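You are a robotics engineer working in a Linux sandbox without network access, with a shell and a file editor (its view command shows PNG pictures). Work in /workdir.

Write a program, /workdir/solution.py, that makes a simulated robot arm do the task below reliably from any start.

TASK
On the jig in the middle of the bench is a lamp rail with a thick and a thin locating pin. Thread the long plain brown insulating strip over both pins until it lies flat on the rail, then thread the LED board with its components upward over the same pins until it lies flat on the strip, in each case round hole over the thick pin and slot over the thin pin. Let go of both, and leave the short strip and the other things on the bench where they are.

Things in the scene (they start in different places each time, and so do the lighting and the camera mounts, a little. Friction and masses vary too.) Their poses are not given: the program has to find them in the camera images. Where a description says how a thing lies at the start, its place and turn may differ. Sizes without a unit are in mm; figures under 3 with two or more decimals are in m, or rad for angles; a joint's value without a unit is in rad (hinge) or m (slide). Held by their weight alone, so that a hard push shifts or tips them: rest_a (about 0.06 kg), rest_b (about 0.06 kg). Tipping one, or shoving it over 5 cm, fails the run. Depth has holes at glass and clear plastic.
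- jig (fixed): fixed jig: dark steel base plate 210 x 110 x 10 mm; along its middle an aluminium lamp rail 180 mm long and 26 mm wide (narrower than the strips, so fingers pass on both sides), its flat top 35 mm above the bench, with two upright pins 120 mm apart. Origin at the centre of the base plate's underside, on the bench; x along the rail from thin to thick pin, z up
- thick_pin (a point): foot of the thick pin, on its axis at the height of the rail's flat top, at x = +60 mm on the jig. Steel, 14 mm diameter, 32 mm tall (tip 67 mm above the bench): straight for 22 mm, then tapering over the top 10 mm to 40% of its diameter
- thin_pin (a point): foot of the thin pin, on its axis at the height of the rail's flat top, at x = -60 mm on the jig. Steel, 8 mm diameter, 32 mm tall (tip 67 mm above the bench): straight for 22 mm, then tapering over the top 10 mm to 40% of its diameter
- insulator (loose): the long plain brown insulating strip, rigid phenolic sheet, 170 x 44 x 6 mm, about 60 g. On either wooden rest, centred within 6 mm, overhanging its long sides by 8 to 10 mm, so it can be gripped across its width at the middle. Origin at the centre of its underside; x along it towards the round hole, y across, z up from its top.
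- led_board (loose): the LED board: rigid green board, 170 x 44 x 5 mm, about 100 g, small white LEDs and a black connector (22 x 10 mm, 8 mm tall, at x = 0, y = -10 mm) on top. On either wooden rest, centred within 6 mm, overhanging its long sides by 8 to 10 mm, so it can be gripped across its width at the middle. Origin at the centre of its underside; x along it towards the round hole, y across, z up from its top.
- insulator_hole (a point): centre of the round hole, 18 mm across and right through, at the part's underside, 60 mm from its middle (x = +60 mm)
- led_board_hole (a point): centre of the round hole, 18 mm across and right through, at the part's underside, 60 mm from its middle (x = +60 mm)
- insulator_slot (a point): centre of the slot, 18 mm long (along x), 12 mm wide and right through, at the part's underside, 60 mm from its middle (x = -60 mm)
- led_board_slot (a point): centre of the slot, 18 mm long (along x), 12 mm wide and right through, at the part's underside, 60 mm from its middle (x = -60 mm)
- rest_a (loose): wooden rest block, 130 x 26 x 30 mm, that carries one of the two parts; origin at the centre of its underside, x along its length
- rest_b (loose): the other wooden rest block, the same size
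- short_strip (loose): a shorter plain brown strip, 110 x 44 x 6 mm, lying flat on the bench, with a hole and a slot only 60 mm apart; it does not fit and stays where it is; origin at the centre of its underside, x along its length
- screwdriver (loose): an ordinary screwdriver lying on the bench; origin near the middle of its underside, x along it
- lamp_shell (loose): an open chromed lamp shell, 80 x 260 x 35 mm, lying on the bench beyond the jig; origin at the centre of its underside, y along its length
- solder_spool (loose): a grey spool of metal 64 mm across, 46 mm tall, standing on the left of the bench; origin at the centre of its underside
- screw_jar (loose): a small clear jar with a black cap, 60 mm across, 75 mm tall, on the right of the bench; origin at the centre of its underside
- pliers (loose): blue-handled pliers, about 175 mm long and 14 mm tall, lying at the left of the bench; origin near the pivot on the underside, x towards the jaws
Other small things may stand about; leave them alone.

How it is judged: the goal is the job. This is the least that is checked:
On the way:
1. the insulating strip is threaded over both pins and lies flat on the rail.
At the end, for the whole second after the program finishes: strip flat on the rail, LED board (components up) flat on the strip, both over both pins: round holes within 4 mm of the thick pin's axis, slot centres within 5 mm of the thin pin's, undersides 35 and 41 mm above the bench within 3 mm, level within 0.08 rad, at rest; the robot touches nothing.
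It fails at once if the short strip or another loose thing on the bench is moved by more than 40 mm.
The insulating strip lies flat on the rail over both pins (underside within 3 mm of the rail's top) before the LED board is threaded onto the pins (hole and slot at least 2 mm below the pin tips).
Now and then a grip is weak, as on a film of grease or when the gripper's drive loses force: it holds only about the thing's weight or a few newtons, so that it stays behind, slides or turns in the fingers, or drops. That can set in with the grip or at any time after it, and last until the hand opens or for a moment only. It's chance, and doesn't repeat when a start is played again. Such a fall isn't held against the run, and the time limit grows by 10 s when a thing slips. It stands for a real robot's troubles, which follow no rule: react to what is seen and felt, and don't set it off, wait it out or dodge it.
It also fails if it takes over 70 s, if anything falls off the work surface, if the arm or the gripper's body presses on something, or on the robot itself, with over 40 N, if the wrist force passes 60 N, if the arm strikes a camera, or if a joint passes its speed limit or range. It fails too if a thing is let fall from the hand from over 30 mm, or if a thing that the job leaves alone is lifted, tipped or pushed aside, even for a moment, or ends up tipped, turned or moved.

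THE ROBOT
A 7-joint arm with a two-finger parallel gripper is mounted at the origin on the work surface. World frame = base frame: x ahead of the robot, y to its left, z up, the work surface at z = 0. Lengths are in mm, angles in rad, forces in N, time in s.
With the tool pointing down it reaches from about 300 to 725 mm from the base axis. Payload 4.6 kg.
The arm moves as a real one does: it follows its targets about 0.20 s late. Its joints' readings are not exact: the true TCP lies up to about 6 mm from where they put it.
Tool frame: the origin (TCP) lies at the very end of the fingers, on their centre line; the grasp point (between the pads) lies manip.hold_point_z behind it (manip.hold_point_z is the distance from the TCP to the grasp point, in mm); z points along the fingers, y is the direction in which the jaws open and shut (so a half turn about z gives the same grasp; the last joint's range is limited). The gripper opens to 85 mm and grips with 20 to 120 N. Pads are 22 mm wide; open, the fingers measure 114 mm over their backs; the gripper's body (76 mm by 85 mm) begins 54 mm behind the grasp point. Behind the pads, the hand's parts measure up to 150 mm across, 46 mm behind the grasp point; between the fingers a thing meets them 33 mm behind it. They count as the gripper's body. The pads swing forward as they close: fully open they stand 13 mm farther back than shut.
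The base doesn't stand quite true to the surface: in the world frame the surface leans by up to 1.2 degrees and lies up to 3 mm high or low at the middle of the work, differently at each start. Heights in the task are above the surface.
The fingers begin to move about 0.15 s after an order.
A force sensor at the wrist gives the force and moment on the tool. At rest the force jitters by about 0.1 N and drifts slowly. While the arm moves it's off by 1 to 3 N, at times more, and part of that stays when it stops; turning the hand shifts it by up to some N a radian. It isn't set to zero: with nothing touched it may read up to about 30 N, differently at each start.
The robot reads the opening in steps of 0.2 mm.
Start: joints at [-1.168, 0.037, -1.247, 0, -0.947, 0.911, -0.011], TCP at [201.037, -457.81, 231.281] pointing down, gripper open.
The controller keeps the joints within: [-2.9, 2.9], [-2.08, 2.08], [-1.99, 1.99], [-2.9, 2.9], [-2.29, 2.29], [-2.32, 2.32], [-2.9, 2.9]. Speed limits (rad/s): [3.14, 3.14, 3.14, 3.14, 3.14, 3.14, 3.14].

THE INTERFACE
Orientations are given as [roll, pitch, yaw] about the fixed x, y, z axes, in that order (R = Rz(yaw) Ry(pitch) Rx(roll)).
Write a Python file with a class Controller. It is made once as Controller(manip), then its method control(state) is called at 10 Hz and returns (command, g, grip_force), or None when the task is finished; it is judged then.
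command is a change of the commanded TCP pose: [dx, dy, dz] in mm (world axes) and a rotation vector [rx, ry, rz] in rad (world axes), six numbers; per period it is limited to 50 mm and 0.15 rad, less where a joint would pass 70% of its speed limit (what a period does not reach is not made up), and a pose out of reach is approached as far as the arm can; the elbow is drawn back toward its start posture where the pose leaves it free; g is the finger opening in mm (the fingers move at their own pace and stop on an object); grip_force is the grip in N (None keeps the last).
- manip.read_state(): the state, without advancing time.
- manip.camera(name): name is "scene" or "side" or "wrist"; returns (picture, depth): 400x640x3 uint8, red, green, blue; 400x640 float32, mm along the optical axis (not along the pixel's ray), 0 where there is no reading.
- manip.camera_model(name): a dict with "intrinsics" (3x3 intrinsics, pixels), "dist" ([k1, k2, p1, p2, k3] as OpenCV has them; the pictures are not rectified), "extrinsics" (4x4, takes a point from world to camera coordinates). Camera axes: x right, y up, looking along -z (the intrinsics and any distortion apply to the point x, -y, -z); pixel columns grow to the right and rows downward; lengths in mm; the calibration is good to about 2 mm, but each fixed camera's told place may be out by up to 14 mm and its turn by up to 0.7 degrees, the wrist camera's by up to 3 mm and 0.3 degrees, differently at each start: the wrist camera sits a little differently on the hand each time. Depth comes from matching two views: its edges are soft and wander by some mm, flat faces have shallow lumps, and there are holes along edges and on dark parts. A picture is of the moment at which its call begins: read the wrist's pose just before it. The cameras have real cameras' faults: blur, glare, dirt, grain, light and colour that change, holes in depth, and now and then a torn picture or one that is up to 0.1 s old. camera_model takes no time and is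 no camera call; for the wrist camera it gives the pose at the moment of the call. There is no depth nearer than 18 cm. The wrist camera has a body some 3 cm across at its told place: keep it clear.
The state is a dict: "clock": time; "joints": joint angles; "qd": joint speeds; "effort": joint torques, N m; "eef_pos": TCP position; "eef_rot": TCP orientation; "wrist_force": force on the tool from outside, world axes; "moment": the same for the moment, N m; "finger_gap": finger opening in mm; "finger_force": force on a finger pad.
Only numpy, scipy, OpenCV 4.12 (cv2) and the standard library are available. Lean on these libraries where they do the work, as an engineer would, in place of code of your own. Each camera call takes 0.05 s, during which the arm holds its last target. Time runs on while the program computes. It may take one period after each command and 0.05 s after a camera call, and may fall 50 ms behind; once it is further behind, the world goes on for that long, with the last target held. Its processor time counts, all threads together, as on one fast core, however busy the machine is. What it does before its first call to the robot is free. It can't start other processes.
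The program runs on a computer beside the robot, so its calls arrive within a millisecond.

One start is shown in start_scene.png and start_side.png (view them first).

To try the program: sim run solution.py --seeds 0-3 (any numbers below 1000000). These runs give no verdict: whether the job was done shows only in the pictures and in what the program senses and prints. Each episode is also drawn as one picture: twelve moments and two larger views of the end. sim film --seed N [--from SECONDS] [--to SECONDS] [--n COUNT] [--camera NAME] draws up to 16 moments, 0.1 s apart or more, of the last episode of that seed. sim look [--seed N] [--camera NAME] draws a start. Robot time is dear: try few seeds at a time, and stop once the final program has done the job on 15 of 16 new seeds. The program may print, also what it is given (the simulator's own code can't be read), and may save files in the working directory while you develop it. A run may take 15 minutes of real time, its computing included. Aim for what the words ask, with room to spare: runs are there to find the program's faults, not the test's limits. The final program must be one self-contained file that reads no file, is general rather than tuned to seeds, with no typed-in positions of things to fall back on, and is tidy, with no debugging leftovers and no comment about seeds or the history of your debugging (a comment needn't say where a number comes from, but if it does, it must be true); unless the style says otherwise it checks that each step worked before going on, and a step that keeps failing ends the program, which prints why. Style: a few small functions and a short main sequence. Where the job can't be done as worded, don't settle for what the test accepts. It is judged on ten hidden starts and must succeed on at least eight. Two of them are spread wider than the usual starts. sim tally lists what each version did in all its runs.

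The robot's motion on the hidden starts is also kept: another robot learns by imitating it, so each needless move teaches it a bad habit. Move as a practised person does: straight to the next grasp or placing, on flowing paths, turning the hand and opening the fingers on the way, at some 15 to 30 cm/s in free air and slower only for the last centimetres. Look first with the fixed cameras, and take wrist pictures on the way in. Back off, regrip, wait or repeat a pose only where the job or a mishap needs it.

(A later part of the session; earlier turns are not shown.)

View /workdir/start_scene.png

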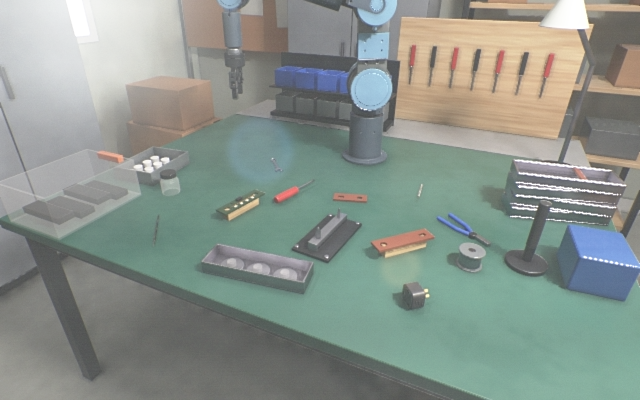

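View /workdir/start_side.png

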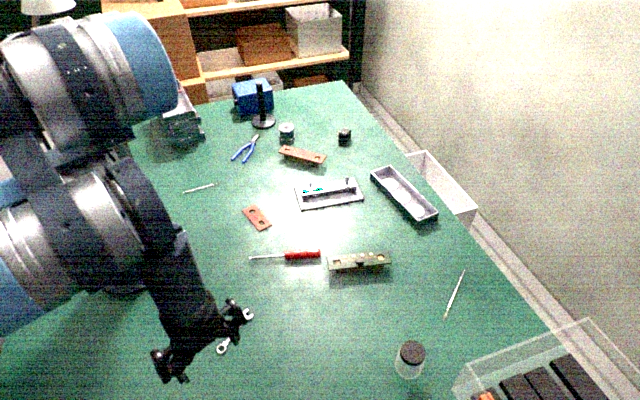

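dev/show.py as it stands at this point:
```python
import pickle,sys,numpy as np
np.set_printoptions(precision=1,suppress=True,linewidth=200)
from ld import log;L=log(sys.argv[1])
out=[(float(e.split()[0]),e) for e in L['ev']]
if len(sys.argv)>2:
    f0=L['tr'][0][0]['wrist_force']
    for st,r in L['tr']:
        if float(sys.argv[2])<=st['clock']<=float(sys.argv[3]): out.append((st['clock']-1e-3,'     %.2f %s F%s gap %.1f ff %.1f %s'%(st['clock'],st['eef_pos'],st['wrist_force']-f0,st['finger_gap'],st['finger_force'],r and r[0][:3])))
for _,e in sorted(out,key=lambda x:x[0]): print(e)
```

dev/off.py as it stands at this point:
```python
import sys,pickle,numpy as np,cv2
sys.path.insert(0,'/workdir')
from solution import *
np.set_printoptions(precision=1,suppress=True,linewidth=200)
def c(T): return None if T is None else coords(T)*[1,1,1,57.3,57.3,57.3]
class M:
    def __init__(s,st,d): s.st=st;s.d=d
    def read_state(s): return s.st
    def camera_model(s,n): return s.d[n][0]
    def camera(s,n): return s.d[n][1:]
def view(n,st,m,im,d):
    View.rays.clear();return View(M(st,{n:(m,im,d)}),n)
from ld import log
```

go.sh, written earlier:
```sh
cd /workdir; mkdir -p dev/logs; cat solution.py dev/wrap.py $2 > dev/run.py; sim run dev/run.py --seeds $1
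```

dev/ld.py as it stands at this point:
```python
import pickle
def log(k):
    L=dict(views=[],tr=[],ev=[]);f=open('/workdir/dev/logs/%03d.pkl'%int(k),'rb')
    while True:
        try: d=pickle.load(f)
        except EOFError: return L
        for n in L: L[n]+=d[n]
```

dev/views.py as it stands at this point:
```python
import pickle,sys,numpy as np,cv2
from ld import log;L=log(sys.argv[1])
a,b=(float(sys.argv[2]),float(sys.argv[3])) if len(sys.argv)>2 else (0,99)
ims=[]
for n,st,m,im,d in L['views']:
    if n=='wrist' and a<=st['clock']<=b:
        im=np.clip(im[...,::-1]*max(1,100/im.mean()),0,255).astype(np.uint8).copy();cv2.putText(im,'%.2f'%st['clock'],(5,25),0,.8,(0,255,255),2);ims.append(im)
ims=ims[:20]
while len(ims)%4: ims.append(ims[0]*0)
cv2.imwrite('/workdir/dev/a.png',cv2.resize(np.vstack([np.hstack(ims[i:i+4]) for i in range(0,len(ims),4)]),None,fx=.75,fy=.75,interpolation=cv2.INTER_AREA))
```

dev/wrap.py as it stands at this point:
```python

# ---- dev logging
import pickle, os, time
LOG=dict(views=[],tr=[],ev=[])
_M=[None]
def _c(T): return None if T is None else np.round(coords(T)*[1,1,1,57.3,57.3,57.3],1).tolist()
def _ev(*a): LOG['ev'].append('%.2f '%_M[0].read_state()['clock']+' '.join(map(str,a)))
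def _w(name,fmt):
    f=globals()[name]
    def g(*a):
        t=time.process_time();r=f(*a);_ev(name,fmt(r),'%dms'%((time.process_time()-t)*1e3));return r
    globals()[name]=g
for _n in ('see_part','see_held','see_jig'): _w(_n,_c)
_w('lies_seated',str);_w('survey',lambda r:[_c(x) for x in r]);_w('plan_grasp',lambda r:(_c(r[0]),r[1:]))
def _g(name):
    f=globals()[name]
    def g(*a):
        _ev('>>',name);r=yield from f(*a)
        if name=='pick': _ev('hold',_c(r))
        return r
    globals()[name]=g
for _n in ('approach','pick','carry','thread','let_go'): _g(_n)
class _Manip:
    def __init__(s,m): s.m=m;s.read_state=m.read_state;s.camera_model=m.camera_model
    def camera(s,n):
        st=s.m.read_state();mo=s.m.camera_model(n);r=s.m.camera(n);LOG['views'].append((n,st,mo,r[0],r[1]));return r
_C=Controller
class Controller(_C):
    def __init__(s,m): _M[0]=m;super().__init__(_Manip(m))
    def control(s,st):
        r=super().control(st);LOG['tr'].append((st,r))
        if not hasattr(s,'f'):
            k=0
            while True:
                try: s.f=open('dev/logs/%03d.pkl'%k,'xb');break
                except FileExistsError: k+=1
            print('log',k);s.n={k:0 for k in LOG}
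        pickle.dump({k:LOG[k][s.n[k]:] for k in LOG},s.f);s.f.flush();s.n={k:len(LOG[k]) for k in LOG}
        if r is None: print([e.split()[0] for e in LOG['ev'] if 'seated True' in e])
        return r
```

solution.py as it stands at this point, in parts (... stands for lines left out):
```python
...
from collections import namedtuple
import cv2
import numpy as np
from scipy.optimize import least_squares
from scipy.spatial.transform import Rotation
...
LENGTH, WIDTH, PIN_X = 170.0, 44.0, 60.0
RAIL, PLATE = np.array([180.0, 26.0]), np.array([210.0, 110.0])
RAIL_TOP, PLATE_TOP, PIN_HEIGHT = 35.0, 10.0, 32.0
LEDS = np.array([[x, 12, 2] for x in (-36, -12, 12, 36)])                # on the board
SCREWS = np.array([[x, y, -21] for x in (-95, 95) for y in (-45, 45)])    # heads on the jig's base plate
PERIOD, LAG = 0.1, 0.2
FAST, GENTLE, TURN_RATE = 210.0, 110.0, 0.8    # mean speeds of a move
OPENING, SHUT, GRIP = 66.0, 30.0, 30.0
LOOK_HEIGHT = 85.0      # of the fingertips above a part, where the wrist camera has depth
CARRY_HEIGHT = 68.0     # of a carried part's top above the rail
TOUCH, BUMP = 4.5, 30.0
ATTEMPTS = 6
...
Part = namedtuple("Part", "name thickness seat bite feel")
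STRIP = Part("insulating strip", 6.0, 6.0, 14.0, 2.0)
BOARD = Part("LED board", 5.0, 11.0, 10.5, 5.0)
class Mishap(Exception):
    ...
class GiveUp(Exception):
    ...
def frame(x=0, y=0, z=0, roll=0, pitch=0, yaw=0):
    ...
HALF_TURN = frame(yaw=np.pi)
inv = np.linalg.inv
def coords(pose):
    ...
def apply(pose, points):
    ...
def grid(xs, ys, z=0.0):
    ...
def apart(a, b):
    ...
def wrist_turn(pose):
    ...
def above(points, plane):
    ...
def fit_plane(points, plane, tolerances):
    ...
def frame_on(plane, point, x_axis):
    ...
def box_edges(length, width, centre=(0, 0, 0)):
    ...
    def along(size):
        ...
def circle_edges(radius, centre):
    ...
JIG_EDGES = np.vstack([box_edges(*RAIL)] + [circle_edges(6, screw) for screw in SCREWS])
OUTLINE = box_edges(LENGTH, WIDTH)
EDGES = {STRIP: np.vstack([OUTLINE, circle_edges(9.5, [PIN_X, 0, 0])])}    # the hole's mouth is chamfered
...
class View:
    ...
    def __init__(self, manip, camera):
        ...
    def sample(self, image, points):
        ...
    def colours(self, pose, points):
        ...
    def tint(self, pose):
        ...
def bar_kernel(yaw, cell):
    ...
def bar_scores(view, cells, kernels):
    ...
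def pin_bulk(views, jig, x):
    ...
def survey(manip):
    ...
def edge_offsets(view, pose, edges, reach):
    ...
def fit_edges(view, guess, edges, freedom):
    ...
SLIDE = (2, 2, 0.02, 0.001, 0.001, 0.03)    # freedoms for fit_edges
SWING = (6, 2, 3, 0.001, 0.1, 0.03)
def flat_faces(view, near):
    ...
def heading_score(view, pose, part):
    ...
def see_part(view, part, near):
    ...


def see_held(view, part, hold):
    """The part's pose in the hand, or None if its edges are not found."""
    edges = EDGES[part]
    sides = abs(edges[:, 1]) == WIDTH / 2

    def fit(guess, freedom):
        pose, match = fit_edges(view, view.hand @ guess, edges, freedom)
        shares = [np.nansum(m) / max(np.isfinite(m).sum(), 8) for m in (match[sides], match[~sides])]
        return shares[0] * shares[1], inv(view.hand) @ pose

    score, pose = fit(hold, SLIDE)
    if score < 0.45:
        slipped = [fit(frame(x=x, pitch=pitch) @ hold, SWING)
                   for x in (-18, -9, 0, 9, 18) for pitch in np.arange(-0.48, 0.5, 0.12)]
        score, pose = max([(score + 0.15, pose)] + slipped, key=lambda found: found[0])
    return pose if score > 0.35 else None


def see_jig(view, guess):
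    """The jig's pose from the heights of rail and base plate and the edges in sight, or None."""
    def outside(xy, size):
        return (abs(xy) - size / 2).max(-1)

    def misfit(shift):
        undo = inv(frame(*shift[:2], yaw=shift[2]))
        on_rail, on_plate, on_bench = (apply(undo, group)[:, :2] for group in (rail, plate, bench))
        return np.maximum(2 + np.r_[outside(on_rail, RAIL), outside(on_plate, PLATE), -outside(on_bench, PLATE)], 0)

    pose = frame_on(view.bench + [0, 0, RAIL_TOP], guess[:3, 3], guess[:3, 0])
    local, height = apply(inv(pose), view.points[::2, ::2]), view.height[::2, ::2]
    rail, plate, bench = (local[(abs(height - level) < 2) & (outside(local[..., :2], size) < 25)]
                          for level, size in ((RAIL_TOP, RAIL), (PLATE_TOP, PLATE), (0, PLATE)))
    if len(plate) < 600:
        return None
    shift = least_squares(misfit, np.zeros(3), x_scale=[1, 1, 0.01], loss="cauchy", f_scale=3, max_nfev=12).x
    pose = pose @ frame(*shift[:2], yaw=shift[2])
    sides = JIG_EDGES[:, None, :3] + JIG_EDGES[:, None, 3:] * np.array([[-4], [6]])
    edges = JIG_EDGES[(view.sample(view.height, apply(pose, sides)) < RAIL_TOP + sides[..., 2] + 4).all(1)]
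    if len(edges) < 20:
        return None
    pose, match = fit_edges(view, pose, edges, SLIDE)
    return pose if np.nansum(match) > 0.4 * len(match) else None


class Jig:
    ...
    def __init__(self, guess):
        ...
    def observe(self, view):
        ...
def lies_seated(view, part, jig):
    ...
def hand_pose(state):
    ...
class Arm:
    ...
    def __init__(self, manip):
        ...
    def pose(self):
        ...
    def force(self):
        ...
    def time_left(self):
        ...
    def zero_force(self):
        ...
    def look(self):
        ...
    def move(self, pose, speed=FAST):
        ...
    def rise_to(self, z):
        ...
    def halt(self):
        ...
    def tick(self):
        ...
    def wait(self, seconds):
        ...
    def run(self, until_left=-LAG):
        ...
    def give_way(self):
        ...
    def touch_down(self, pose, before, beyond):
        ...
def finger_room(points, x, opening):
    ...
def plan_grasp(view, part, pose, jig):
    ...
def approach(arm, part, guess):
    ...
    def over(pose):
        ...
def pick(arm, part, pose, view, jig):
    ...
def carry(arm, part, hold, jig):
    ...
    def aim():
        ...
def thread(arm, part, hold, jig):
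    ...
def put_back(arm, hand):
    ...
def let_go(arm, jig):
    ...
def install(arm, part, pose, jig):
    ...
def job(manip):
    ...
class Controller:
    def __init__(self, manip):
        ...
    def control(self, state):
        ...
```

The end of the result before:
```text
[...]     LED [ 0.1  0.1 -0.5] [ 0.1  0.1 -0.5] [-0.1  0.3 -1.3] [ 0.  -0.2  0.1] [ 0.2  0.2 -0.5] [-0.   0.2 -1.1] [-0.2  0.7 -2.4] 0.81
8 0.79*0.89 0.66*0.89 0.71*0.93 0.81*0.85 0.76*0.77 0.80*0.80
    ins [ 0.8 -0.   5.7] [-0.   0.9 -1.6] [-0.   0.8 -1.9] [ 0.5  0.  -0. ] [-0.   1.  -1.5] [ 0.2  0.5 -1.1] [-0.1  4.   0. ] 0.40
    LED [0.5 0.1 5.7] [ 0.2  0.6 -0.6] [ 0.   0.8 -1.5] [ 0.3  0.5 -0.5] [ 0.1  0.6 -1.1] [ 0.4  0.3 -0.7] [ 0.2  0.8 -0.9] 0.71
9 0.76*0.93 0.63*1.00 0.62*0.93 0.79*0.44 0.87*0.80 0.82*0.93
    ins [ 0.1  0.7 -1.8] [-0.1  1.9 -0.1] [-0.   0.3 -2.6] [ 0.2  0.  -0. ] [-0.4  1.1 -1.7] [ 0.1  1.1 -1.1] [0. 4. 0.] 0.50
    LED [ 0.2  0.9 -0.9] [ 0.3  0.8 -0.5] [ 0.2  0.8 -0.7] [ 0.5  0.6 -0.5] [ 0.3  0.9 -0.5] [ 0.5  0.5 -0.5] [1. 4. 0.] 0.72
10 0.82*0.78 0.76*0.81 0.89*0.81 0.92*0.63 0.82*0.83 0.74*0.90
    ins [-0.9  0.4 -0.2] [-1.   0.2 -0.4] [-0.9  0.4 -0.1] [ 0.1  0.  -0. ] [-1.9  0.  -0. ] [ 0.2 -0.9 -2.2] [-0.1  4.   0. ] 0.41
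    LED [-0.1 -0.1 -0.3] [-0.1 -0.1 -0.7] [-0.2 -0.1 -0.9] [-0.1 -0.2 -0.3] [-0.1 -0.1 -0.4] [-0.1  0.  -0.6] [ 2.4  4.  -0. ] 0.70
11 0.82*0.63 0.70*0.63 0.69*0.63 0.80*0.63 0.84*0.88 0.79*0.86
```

```bash
cd /workdir; python3 - <<'E'
s=open('solution.py').read()
a=s.index('    def fit(guess, freedom):');b=s.index('def see_jig')
s=s[:a]+'''    def fit(x, pitch):
        pose, match = fit_edges(view, view.hand @ frame(x=x, pitch=pitch) @ hold, edges, SWING if pitch else SLIDE)
        on_sides, on_rest = (np.nansum(m) / max(np.isfinite(m).sum(), 8) for m in (match[sides], match[~sides]))
        return on_sides * on_rest - (0.15 if pitch else 0), inv(view.hand) @ pose

    score, pose = fit(0, 0)
    if score < 0.45:    # it may have slid or swung between the pads
        score, pose = max((fit(x, 0.12 * step) for x in range(-18, 19, 9) for step in range(-4, 5)),
                          key=lambda found: found[0])
    return pose if score > 0.22 else None


'''+s[b:]
open('solution.py','w').write(s)
E
(echo "LO,HI=0.2,2.0"; cat dev/f_drop.py) > dev/f.py; bash dev/go.sh 10-11 dev/f.py;  bash dev/go.sh 14-17 dev/f.py
```

```text
seed 10: ran (28.9 s, 0.45 s of it while the program computed)
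  peaks (forces smoothed over 0.04 s; joint_speed as a share of its limit): {'wrist_N': 19.84, 'joint_speed': 0.46}
  printed:
    log 13
    insulating strip: it slipped out of the fingers
    LED board: it slipped out of the fingers
    ['15.70', '27.30']
seed 11: ran (33.87 s, 0.42 s of it while the program computed)
  peaks (forces smoothed over 0.04 s; joint_speed as a share of its limit): {'wrist_N': 48.19, 'joint_speed': 0.3}
  printed:
    log 12
    insulating strip: it slipped out of the fingers
    insulating strip: the fingers did not close on it
    insulating strip: it moved in the fingers
    insulating strip: it moved in the fingers
    insulating strip: the fingers did not close on it
    Stopped: the insulating strip is not on the pins after 6 attempts
    []
seed 10 drawn, picture: /workdir/pics/film_43_10.png
seed 11 drawn, picture: /workdir/pics/film_43_11.png
2 run
seed 14: stopped at 43.93 s: the program stopped with an error, or used up its computing time (43.93 s, 0.23 s of it while the program computed)
  peaks (forces smoothed over 0.04 s; joint_speed as a share of its limit): {'wrist_N': 55.65, 'joint_speed': 0.32}
  printed:
    Traceback (most recent call last):
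      File "/workdir/dev/run.py", line 714, in control
        r=super().control(st)
      File "/workdir/dev/run.py", line 705, in control
        pickle.dump({k:LOG[k][s.n[k]:] for k in LOG},s.f);s.f.flush();s.n={k:len(LOG[k]) for k in LOG}
        ~~~~~~~~~~~^^^^^^^^^^^^^^^^^^^^^^^^^^^^^^^^^^^^^^
    OSError: [Errno 27] File too large
    log 17
    insulating strip: it moved in the fingers
    insulating strip: it slipped out of the fingers
    LED board: it slipped out of the fingers
    LED board: the fingers did not close on it
    LED board: the fingers did not close on it
    LED board: the fingers did not close on it
    LED board: the fingers did not close on it
    LED board: the fingers did not close on it
    Stopped: the LED board is not on the pins after 6 attempts
seed 15: stopped at 24.14 s: the program stopped with an error, or used up its computing time (24.14 s, 0.34 s of it while the program computed)
  peaks (forces smoothed over 0.04 s; joint_speed as a share of its limit): {'wrist_N': 18.61, 'joint_speed': 0.32}
  printed:
    Traceback (most recent call last):
      File "/workdir/dev/run.py", line 714, in control
        r=super().control(st)
      File "/workdir/dev/run.py", line 705, in control
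        pickle.dump({k:LOG[k][s.n[k]:] for k in LOG},s.f);s.f.flush();s.n={k:len(LOG[k]) for k in LOG}
        ~~~~~~~~~~~^^^^^^^^^^^^^^^^^^^^^^^^^^^^^^^^^^^^^^
    OSError: [Errno 27] File too large
    log 16
    insulating strip: it moved in the fingers
    insulating strip: it slipped out of the fingers
    LED board: it slipped out of the fingers
    LED board: it is not in sight, lying face up
seed 16: stopped at 25.83 s: the program stopped with an error, or used up its computing time (25.83 s, 0.33 s of it while the program computed)
  peaks (forces smoothed over 0.04 s; joint_speed as a share of its limit): {'wrist_N': 26.38, 'joint_speed': 0.52}
  printed:
    Traceback (most recent call last):
      File "/workdir/dev/run.py", line 714, in control
        r=super().control(st)
      File "/workdir/dev/run.py", line 705, in control
        pickle.dump({k:LOG[k][s.n[k]:] for k in LOG},s.f);s.f.flush();s.n={k:len(LOG[k]) for k in LOG}
        ~~~~~~~~~~~^^^^^^^^^^^^^^^^^^^^^^^^^^^^^^^^^^^^^^
    OSError: [Errno 27] File too large
    log 14
    insulating strip: it slipped out of the fingers
    LED board: it slipped out of the fingers
    LED board: there is no room for the fingers beside it
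    LED board: there is no room for the fingers beside it
    LED board: there is no room for the fingers beside it
seed 17: ran (36.88 s, 0.23 s of it while the program computed)
  peaks (forces smoothed over 0.04 s; joint_speed as a share of its limit): {'wrist_N': 52.32, 'joint_speed': 0.24}
  printed:
    log 15
    insulating strip: it slipped out of the fingers
    insulating strip: the fingers did not close on it
    insulating strip: the fingers did not close on it
    insulating strip: the hand met something on the way
    LED board: it moved in the fingers
    LED board: it slipped out of the fingers
    ['28.70', '35.28']
seed 14 drawn, picture: /workdir/pics/film_47_14.png
seed 15 drawn, picture: /workdir/pics/film_47_15.png
seed 16 drawn, picture: /workdir/pics/film_47_16.png
seed 17 drawn, picture: /workdir/pics/film_47_17.png
4 run
```

```bash
cd /workdir/dev; sed -i "s/LOG\['views'\].append((n,st,mo,r\[0\],r\[1\]))/LOG['views'].append((n,st,mo,cv2.imencode('.jpg',r[0],[1,97])[1],cv2.imencode('.png',(r[1]*16).clip(0,65535).astype(np.uint16))[1]))/" wrap.py
cat > ld.py <<'E'
import pickle,cv2,numpy as np
def log(k):
    L=dict(views=[],tr=[],ev=[]);f=open('/workdir/dev/logs/%03d.pkl'%int(k),'rb')
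    while True:
        try: d=pickle.load(f)
        except Exception: break
        for n in L: L[n]+=d[n]
    L['views']=[v if v[3].ndim==3 else v[:3]+(cv2.imdecode(v[3],1),cv2.imdecode(v[4],-1).astype(np.float32)/16) for v in L['views']]
    return L
E
cat > after.py <<'E'
from ld import *
import sys
ims=[]
for k in sys.argv[1:]:
    L=log(k);T=[float(e.split()[0]) for e in L['ev'] if 'seated False' in e];last=-9
    for t in T:
        if t-last<2: continue
        last=t;n,st,m,im,d=min(L['views'],key=lambda x:abs(x[1]['clock']-t-.6))
        im=np.clip(im[...,::-1]*max(1,100/im.mean()),0,255).astype(np.uint8).copy();cv2.putText(im,'%s %.2f'%(k,st['clock']),(5,25),0,.8,(0,255,255),2);ims.append(im)
while len(ims)%4: ims.append(ims[0]*0)
cv2.imwrite('/workdir/dev/a.png',cv2.resize(np.vstack([np.hstack(ims[i:i+4]) for i in range(0,len(ims),4)]),None,fx=.75,fy=.75,interpolation=cv2.INTER_AREA))
E
python3 after.py 12 13 14 15 16 17; python3 show.py 12 | cut -c1-150 | sed -n '/FAULT/,$p' | grep -v see_jig; python3 show.py 12 9 13 | grep gap
```

View /workdir/dev/a.png

```text
6.04 FAULT
6.64 >> let_go
7.49 lies_seated False 0ms
7.49 >> approach
7.94 see_part [387.8, 214.8, -1.9, -0.6, -0.5, -46.0] 8ms
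8.19 see_part [387.9, 214.9, -1.9, -0.6, -0.5, -46.0] 8ms
8.44 see_part [388.1, 215.2, -1.9, -0.5, -0.5, -46.2] 11ms
8.69 see_part [388.1, 215.3, -2.0, -0.5, -0.6, -46.3] 12ms
8.69 lies_seated False 0ms
8.69 >> pick
8.69 plan_grasp ([408.8, 193.6, -1.7, -0.5, -0.6, -46.3], (66.0, np.float64(5.145027093738595))) 2ms
12.49 >> let_go
13.84 lies_seated False 0ms
13.84 >> approach
13.99 see_part [388.2, 215.0, -2.0, -0.7, -0.5, -46.2] 11ms
14.24 see_part [388.1, 215.2, -2.0, -0.7, -0.5, -46.1] 11ms
14.24 lies_seated False 0ms
14.24 >> pick
14.24 plan_grasp ([408.9, 193.6, -1.8, -0.7, -0.5, -46.1], (56, np.float64(4.8975485649417365))) 0ms
17.69 see_held [-30.8, 0.5, 7.4, -0.0, 0.0, -0.3] 3ms
17.69 hold [-30.8, 0.5, 7.4, -0.0, 0.0, -0.3]
17.69 >> carry
19.24 see_held [-30.9, 1.0, 7.4, -0.0, 0.0, -0.7] 1ms
19.49 see_held [-30.9, 1.0, 7.4, -0.0, 0.0, -0.7] 0ms
19.74 see_held [-30.8, 0.9, 7.4, -0.0, 0.0, -0.6] 1ms
20.10 see_held [-30.6, 0.9, 7.4, -0.0, 0.0, -0.6] 98ms
20.10 >> thread
20.56 see_held [-29.9, 1.5, 2.9, 0.3, -5.5, -1.3] 97ms
20.56 >> carry
20.91 see_held [-30.2, 0.8, 7.4, -0.0, 0.0, -0.5] 2ms
20.91 >> thread
21.37 see_held [-29.8, 1.5, 2.8, 0.3, -5.6, -1.3] 99ms
25.67 >> let_go
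27.02 lies_seated False 0ms
27.02 >> approach
27.17 see_part [388.2, 215.1, -2.1, -0.6, -0.5, -46.4] 11ms
27.42 see_part [388.2, 215.0, -2.0, -0.6, -0.5, -46.4] 11ms
27.42 lies_seated False 0ms
27.42 >> pick
27.42 plan_grasp ([408.9, 193.3, -1.7, -0.6, -0.5, -46.4], (66.0, np.float64(5.026831515838415))) 3ms
31.22 >> let_go
32.57 lies_seated False 0ms
     9.09 [396.1 207.4  74.5] F[-0.3 -0.1  0.2] gap 66.0 ff 0.0 [ 3.1 -3.2 -3.8]
     9.19 [400.8 202.3  68.4] F[ 0.5 -0.8  0.7] gap 66.0 ff 0.0 [ 0.4 -0.4 -3.9]
     9.29 [404.7 198.   63.1] F[ 0.4 -0.  -0.2] gap 66.0 ff 0.0 [ 0.  -0.1 -8.8]
     9.39 [407.  195.5  58.5] F[ 0.3  0.1 -0.2] gap 66.0 ff 0.0 [  0.   -0.2 -11.7]
     9.49 [408.1 194.5  52.1] F[ 0.6  0.3 -0.1] gap 66.0 ff 0.0 [  0.   -0.2 -12.1]
     9.59 [408.5 194.1  43. ] F[-0.1 -0.   0.6] gap 66.0 ff 0.0 [  0.   -0.1 -10. ]
     9.69 [408.5 193.8  32.2] F[ 0.1 -0.4 -0.1] gap 66.0 ff 0.0 [ 0.  -0.1 -5.5]
     9.79 [408.5 193.5  21.6] F[ 0.  -0.6  0. ] gap 66.0 ff 0.0 [ 0.  -0.  -0.4]
     9.89 [408.4 193.4  13.6] F[-0.6 -0.6 -0.2] gap 66.0 ff 0.0 [ 0.  -0.  -2.9]
     9.99 [408.4 193.2   9.2] F[ 0.1  0.1 -0.1] gap 66.0 ff 0.0 [ 0.  -0.1 -5.4]
     10.09 [408.6 193.3   6.2] F[ 0.8 -0.1  1. ] gap 66.0 ff 0.0 [ 0.  -0.  -3.7]
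     10.19 [408.7 193.3   2.2] F[ 0.4 -0.2  0. ] gap 66.0 ff 0.0 [ 0.  -0.  -0.8]
     10.29 [408.6 193.2  -1.8] F[ 0.5 -0.4  0. ] gap 66.0 ff 0.0 [ 0.  -0.  -0.8]
     10.39 [408.5 193.1  -4.4] F[ 0.3 -0.1 -0.2] gap 66.0 ff 0.0 [ 0.  -0.  -0.8]
     10.49 [408.5 193.1  -5.9] F[0.2 0.2 0.2] gap 66.0 ff 0.0 [ 0.  -0.  -0.8]
     10.59 [408.6 193.1  -6.9] F[ 0.1 -0.2  0.2] gap 66.0 ff 0.0 [ 0.  -0.  -0.8]
     10.69 [408.6 193.1  -7.8] F[0.1 0.1 0.2] gap 66.0 ff 0.0 [ 0.  -0.  -0.8]
     10.79 [408.6 193.   -8.7] F[ 0.1 -0.1  0. ] gap 66.0 ff 0.0 [ 0.  -0.  -0.8]
     10.89 [408.6 193.   -9.5] F[-0.  -0.3  0.2] gap 66.0 ff 0.0 [ 0.  -0.  -0.8]
     10.99 [408.6 193.  -10.3] F[ 0.5 -0.1  0.2] gap 66.0 ff 0.0 [ 0.  -0.  -0.8]
     11.09 [408.6 193.  -11.1] F[ 0.  -0.4  0.2] gap 66.0 ff 0.0 [ 0.  -0.  -0.8]
     11.19 [408.5 193.  -11.9] F[0.2 0.2 0.1] gap 66.0 ff 0.0 [ 0.  -0.  -0.8]
     11.29 [408.5 193.  -12.7] F[ 0.4 -0.1  0.1] gap 66.0 ff 0.0 [ 0.  -0.  -0.8]
     11.39 [408.5 193.  -13.5] F[ 0.  -0.2  0.2] gap 66.0 ff 0.0 [0. 0. 0.]
     11.49 [408.5 192.9 -14.3] F[ 0.2 -0.2  0.2] gap 66.0 ff 0.0 [0. 0. 0.]
     11.59 [408.6 193.  -14.6] F[-1.9 -0.8  5.2] gap 66.0 ff 2.7 [0. 0. 0.]
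     11.69 [409.5 193.5 -13.9] F[-12.    3.1  48. ] gap 62.4 ff 23.7 [0. 0. 0.]
     11.79 [409.6 193.5 -13.6] F[-9.5 -1.3 47.3] gap 61.6 ff 23.6 [0. 0. 0.]
     11.89 [409.6 193.5 -13.7] F[-9.6 -1.2 47.3] gap 61.6 ff 23.6 [0. 0. 0.]
     11.99 [409.6 193.5 -13.7] F[-9.5 -1.1 47.4] gap 61.6 ff 23.6 [0. 0. 0.]
     12.09 [409.6 193.5 -13.6] F[-9.4 -1.1 47.4] gap 61.6 ff 23.6 [0. 0. 0.]
     12.19 [409.6 193.5 -13.7] F[-9.4 -1.  46.7] gap 61.6 ff 23.3 [0. 0. 0.]
     12.29 [409.6 193.5 -13.6] F[-9.  -1.1 45.7] gap 61.6 ff 22.8 [0. 0. 0.]
     12.39 [409.6 193.5 -13.6] F[-9.  -1.1 45.1] gap 61.6 ff 22.6 [0. 0. 0.]
     12.49 [409.6 193.5 -13.6] F[-8.4 -0.9 45. ] gap 61.6 ff 22.4 [0. 0. 0.]
     12.59 [409.6 193.5 -13.6] F[-8.4 -1.7 45. ] gap 61.5 ff 22.3 [0. 0. 0.]
     12.69 [409.1 193.3 -14.3] F[ 0.1 -0.5 -0.5] gap 65.7 ff 0.0 [0. 0. 0.]
     12.79 [408.9 193.2 -14.7] F[-2.3 -1.   7.8] gap 66.0 ff 3.8 [0.  0.  3.6]
     12.89 [409.  193.2 -14.7] F[-2.  -1.1  7.9] gap 66.0 ff 3.8 [0.  0.  9.9]
     12.99 [408.8 193.1 -13.8] F[ 0.2 -0.4 -0.6] gap 66.0 ff 0.0 [ 0.   0.  14.7]
```

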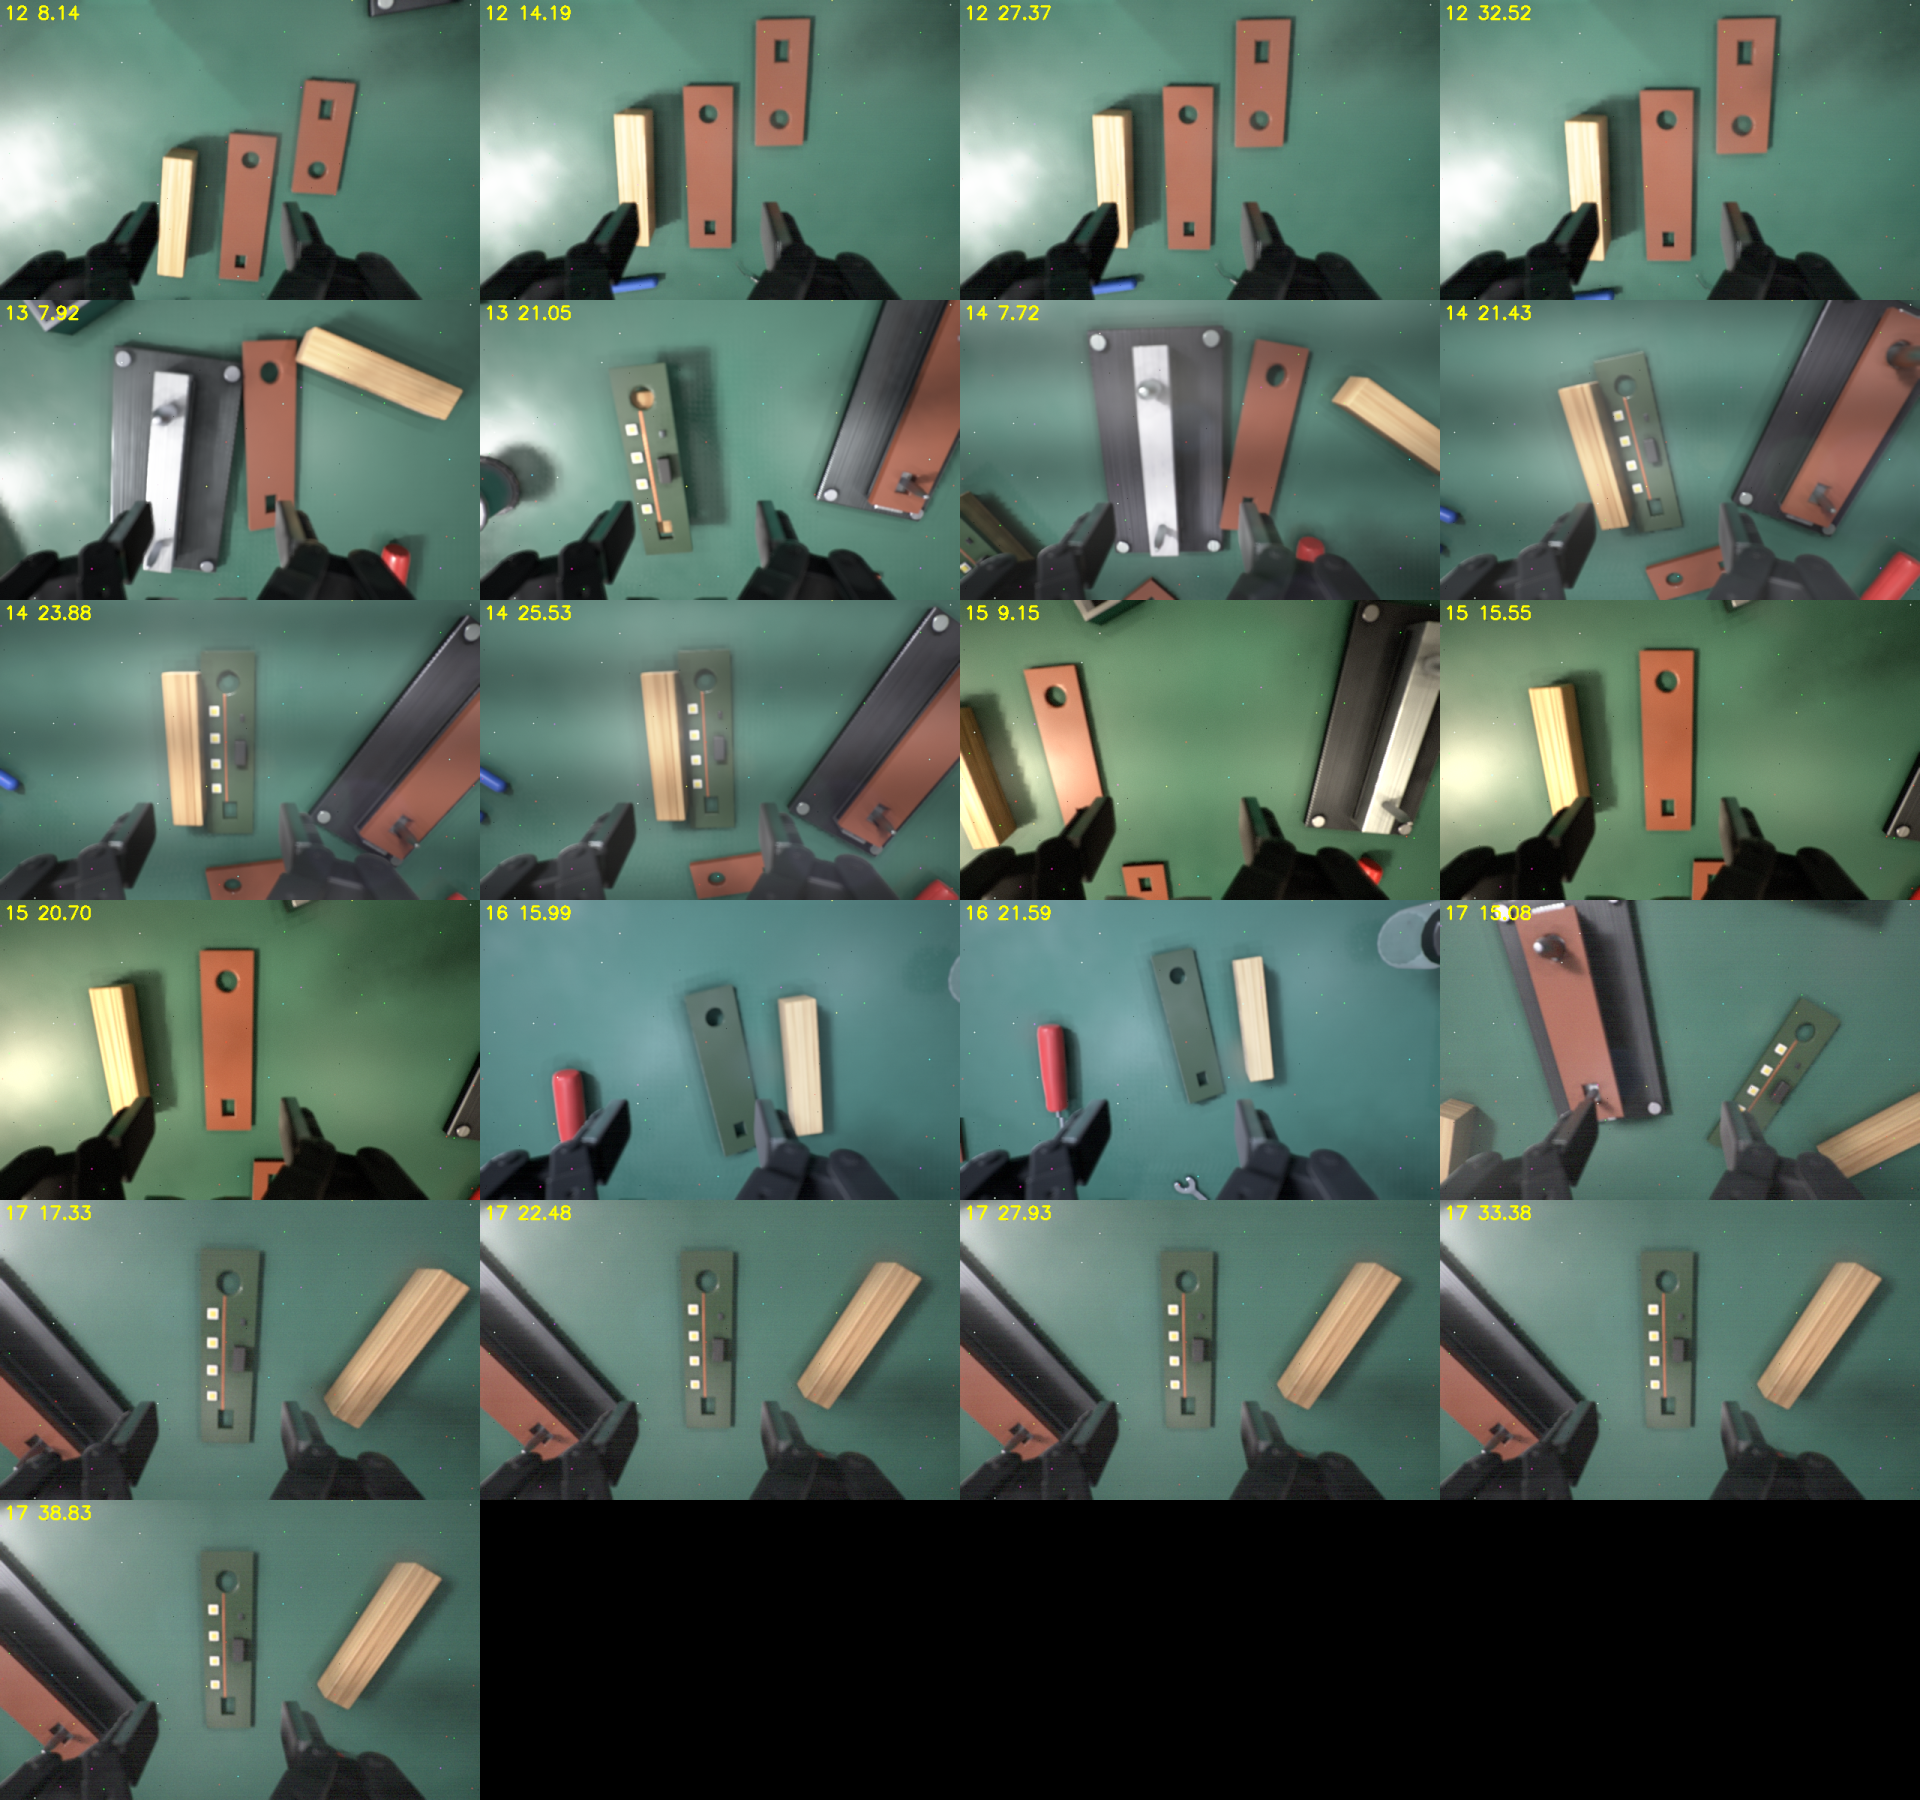

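```bash
cd /workdir/dev; cat > t8.py <<'E'
from off import *
ims=[]
for k,ts in ((12,(19.74,20.10,20.56,20.91)),):
    L=log(k);H=frame(-30.6,.9,7.4,yaw=-.01)
    for t in ts:
        v=view(*max((x for x in L['views'] if x[1]['clock']<t-.04),key=lambda x:x[1]['clock']))
        P,m=fit_edges(v,v.hand@H,EDGES[STRIP],SLIDE);print(c(inv(v.hand)@P),m.round(1))
        C=np.nan_to_num(v.colours(P,grid(np.arange(95,-95,-.2),np.arange(35,-35,-.2)))).clip(0,255).astype(np.uint8)[...,::-1].copy()
        for e,q in zip(EDGES[STRIP],m): cv2.circle(C,(int((35-e[1])*5),int((95-e[0])*5)),2,(255,0,0) if q>.5 else (0,255,255),-1)
        ims.append(C)
cv2.imwrite('a.png',np.hstack(ims))
E
python3 t8.py >/dev/null
```

View /workdir/dev/a.png

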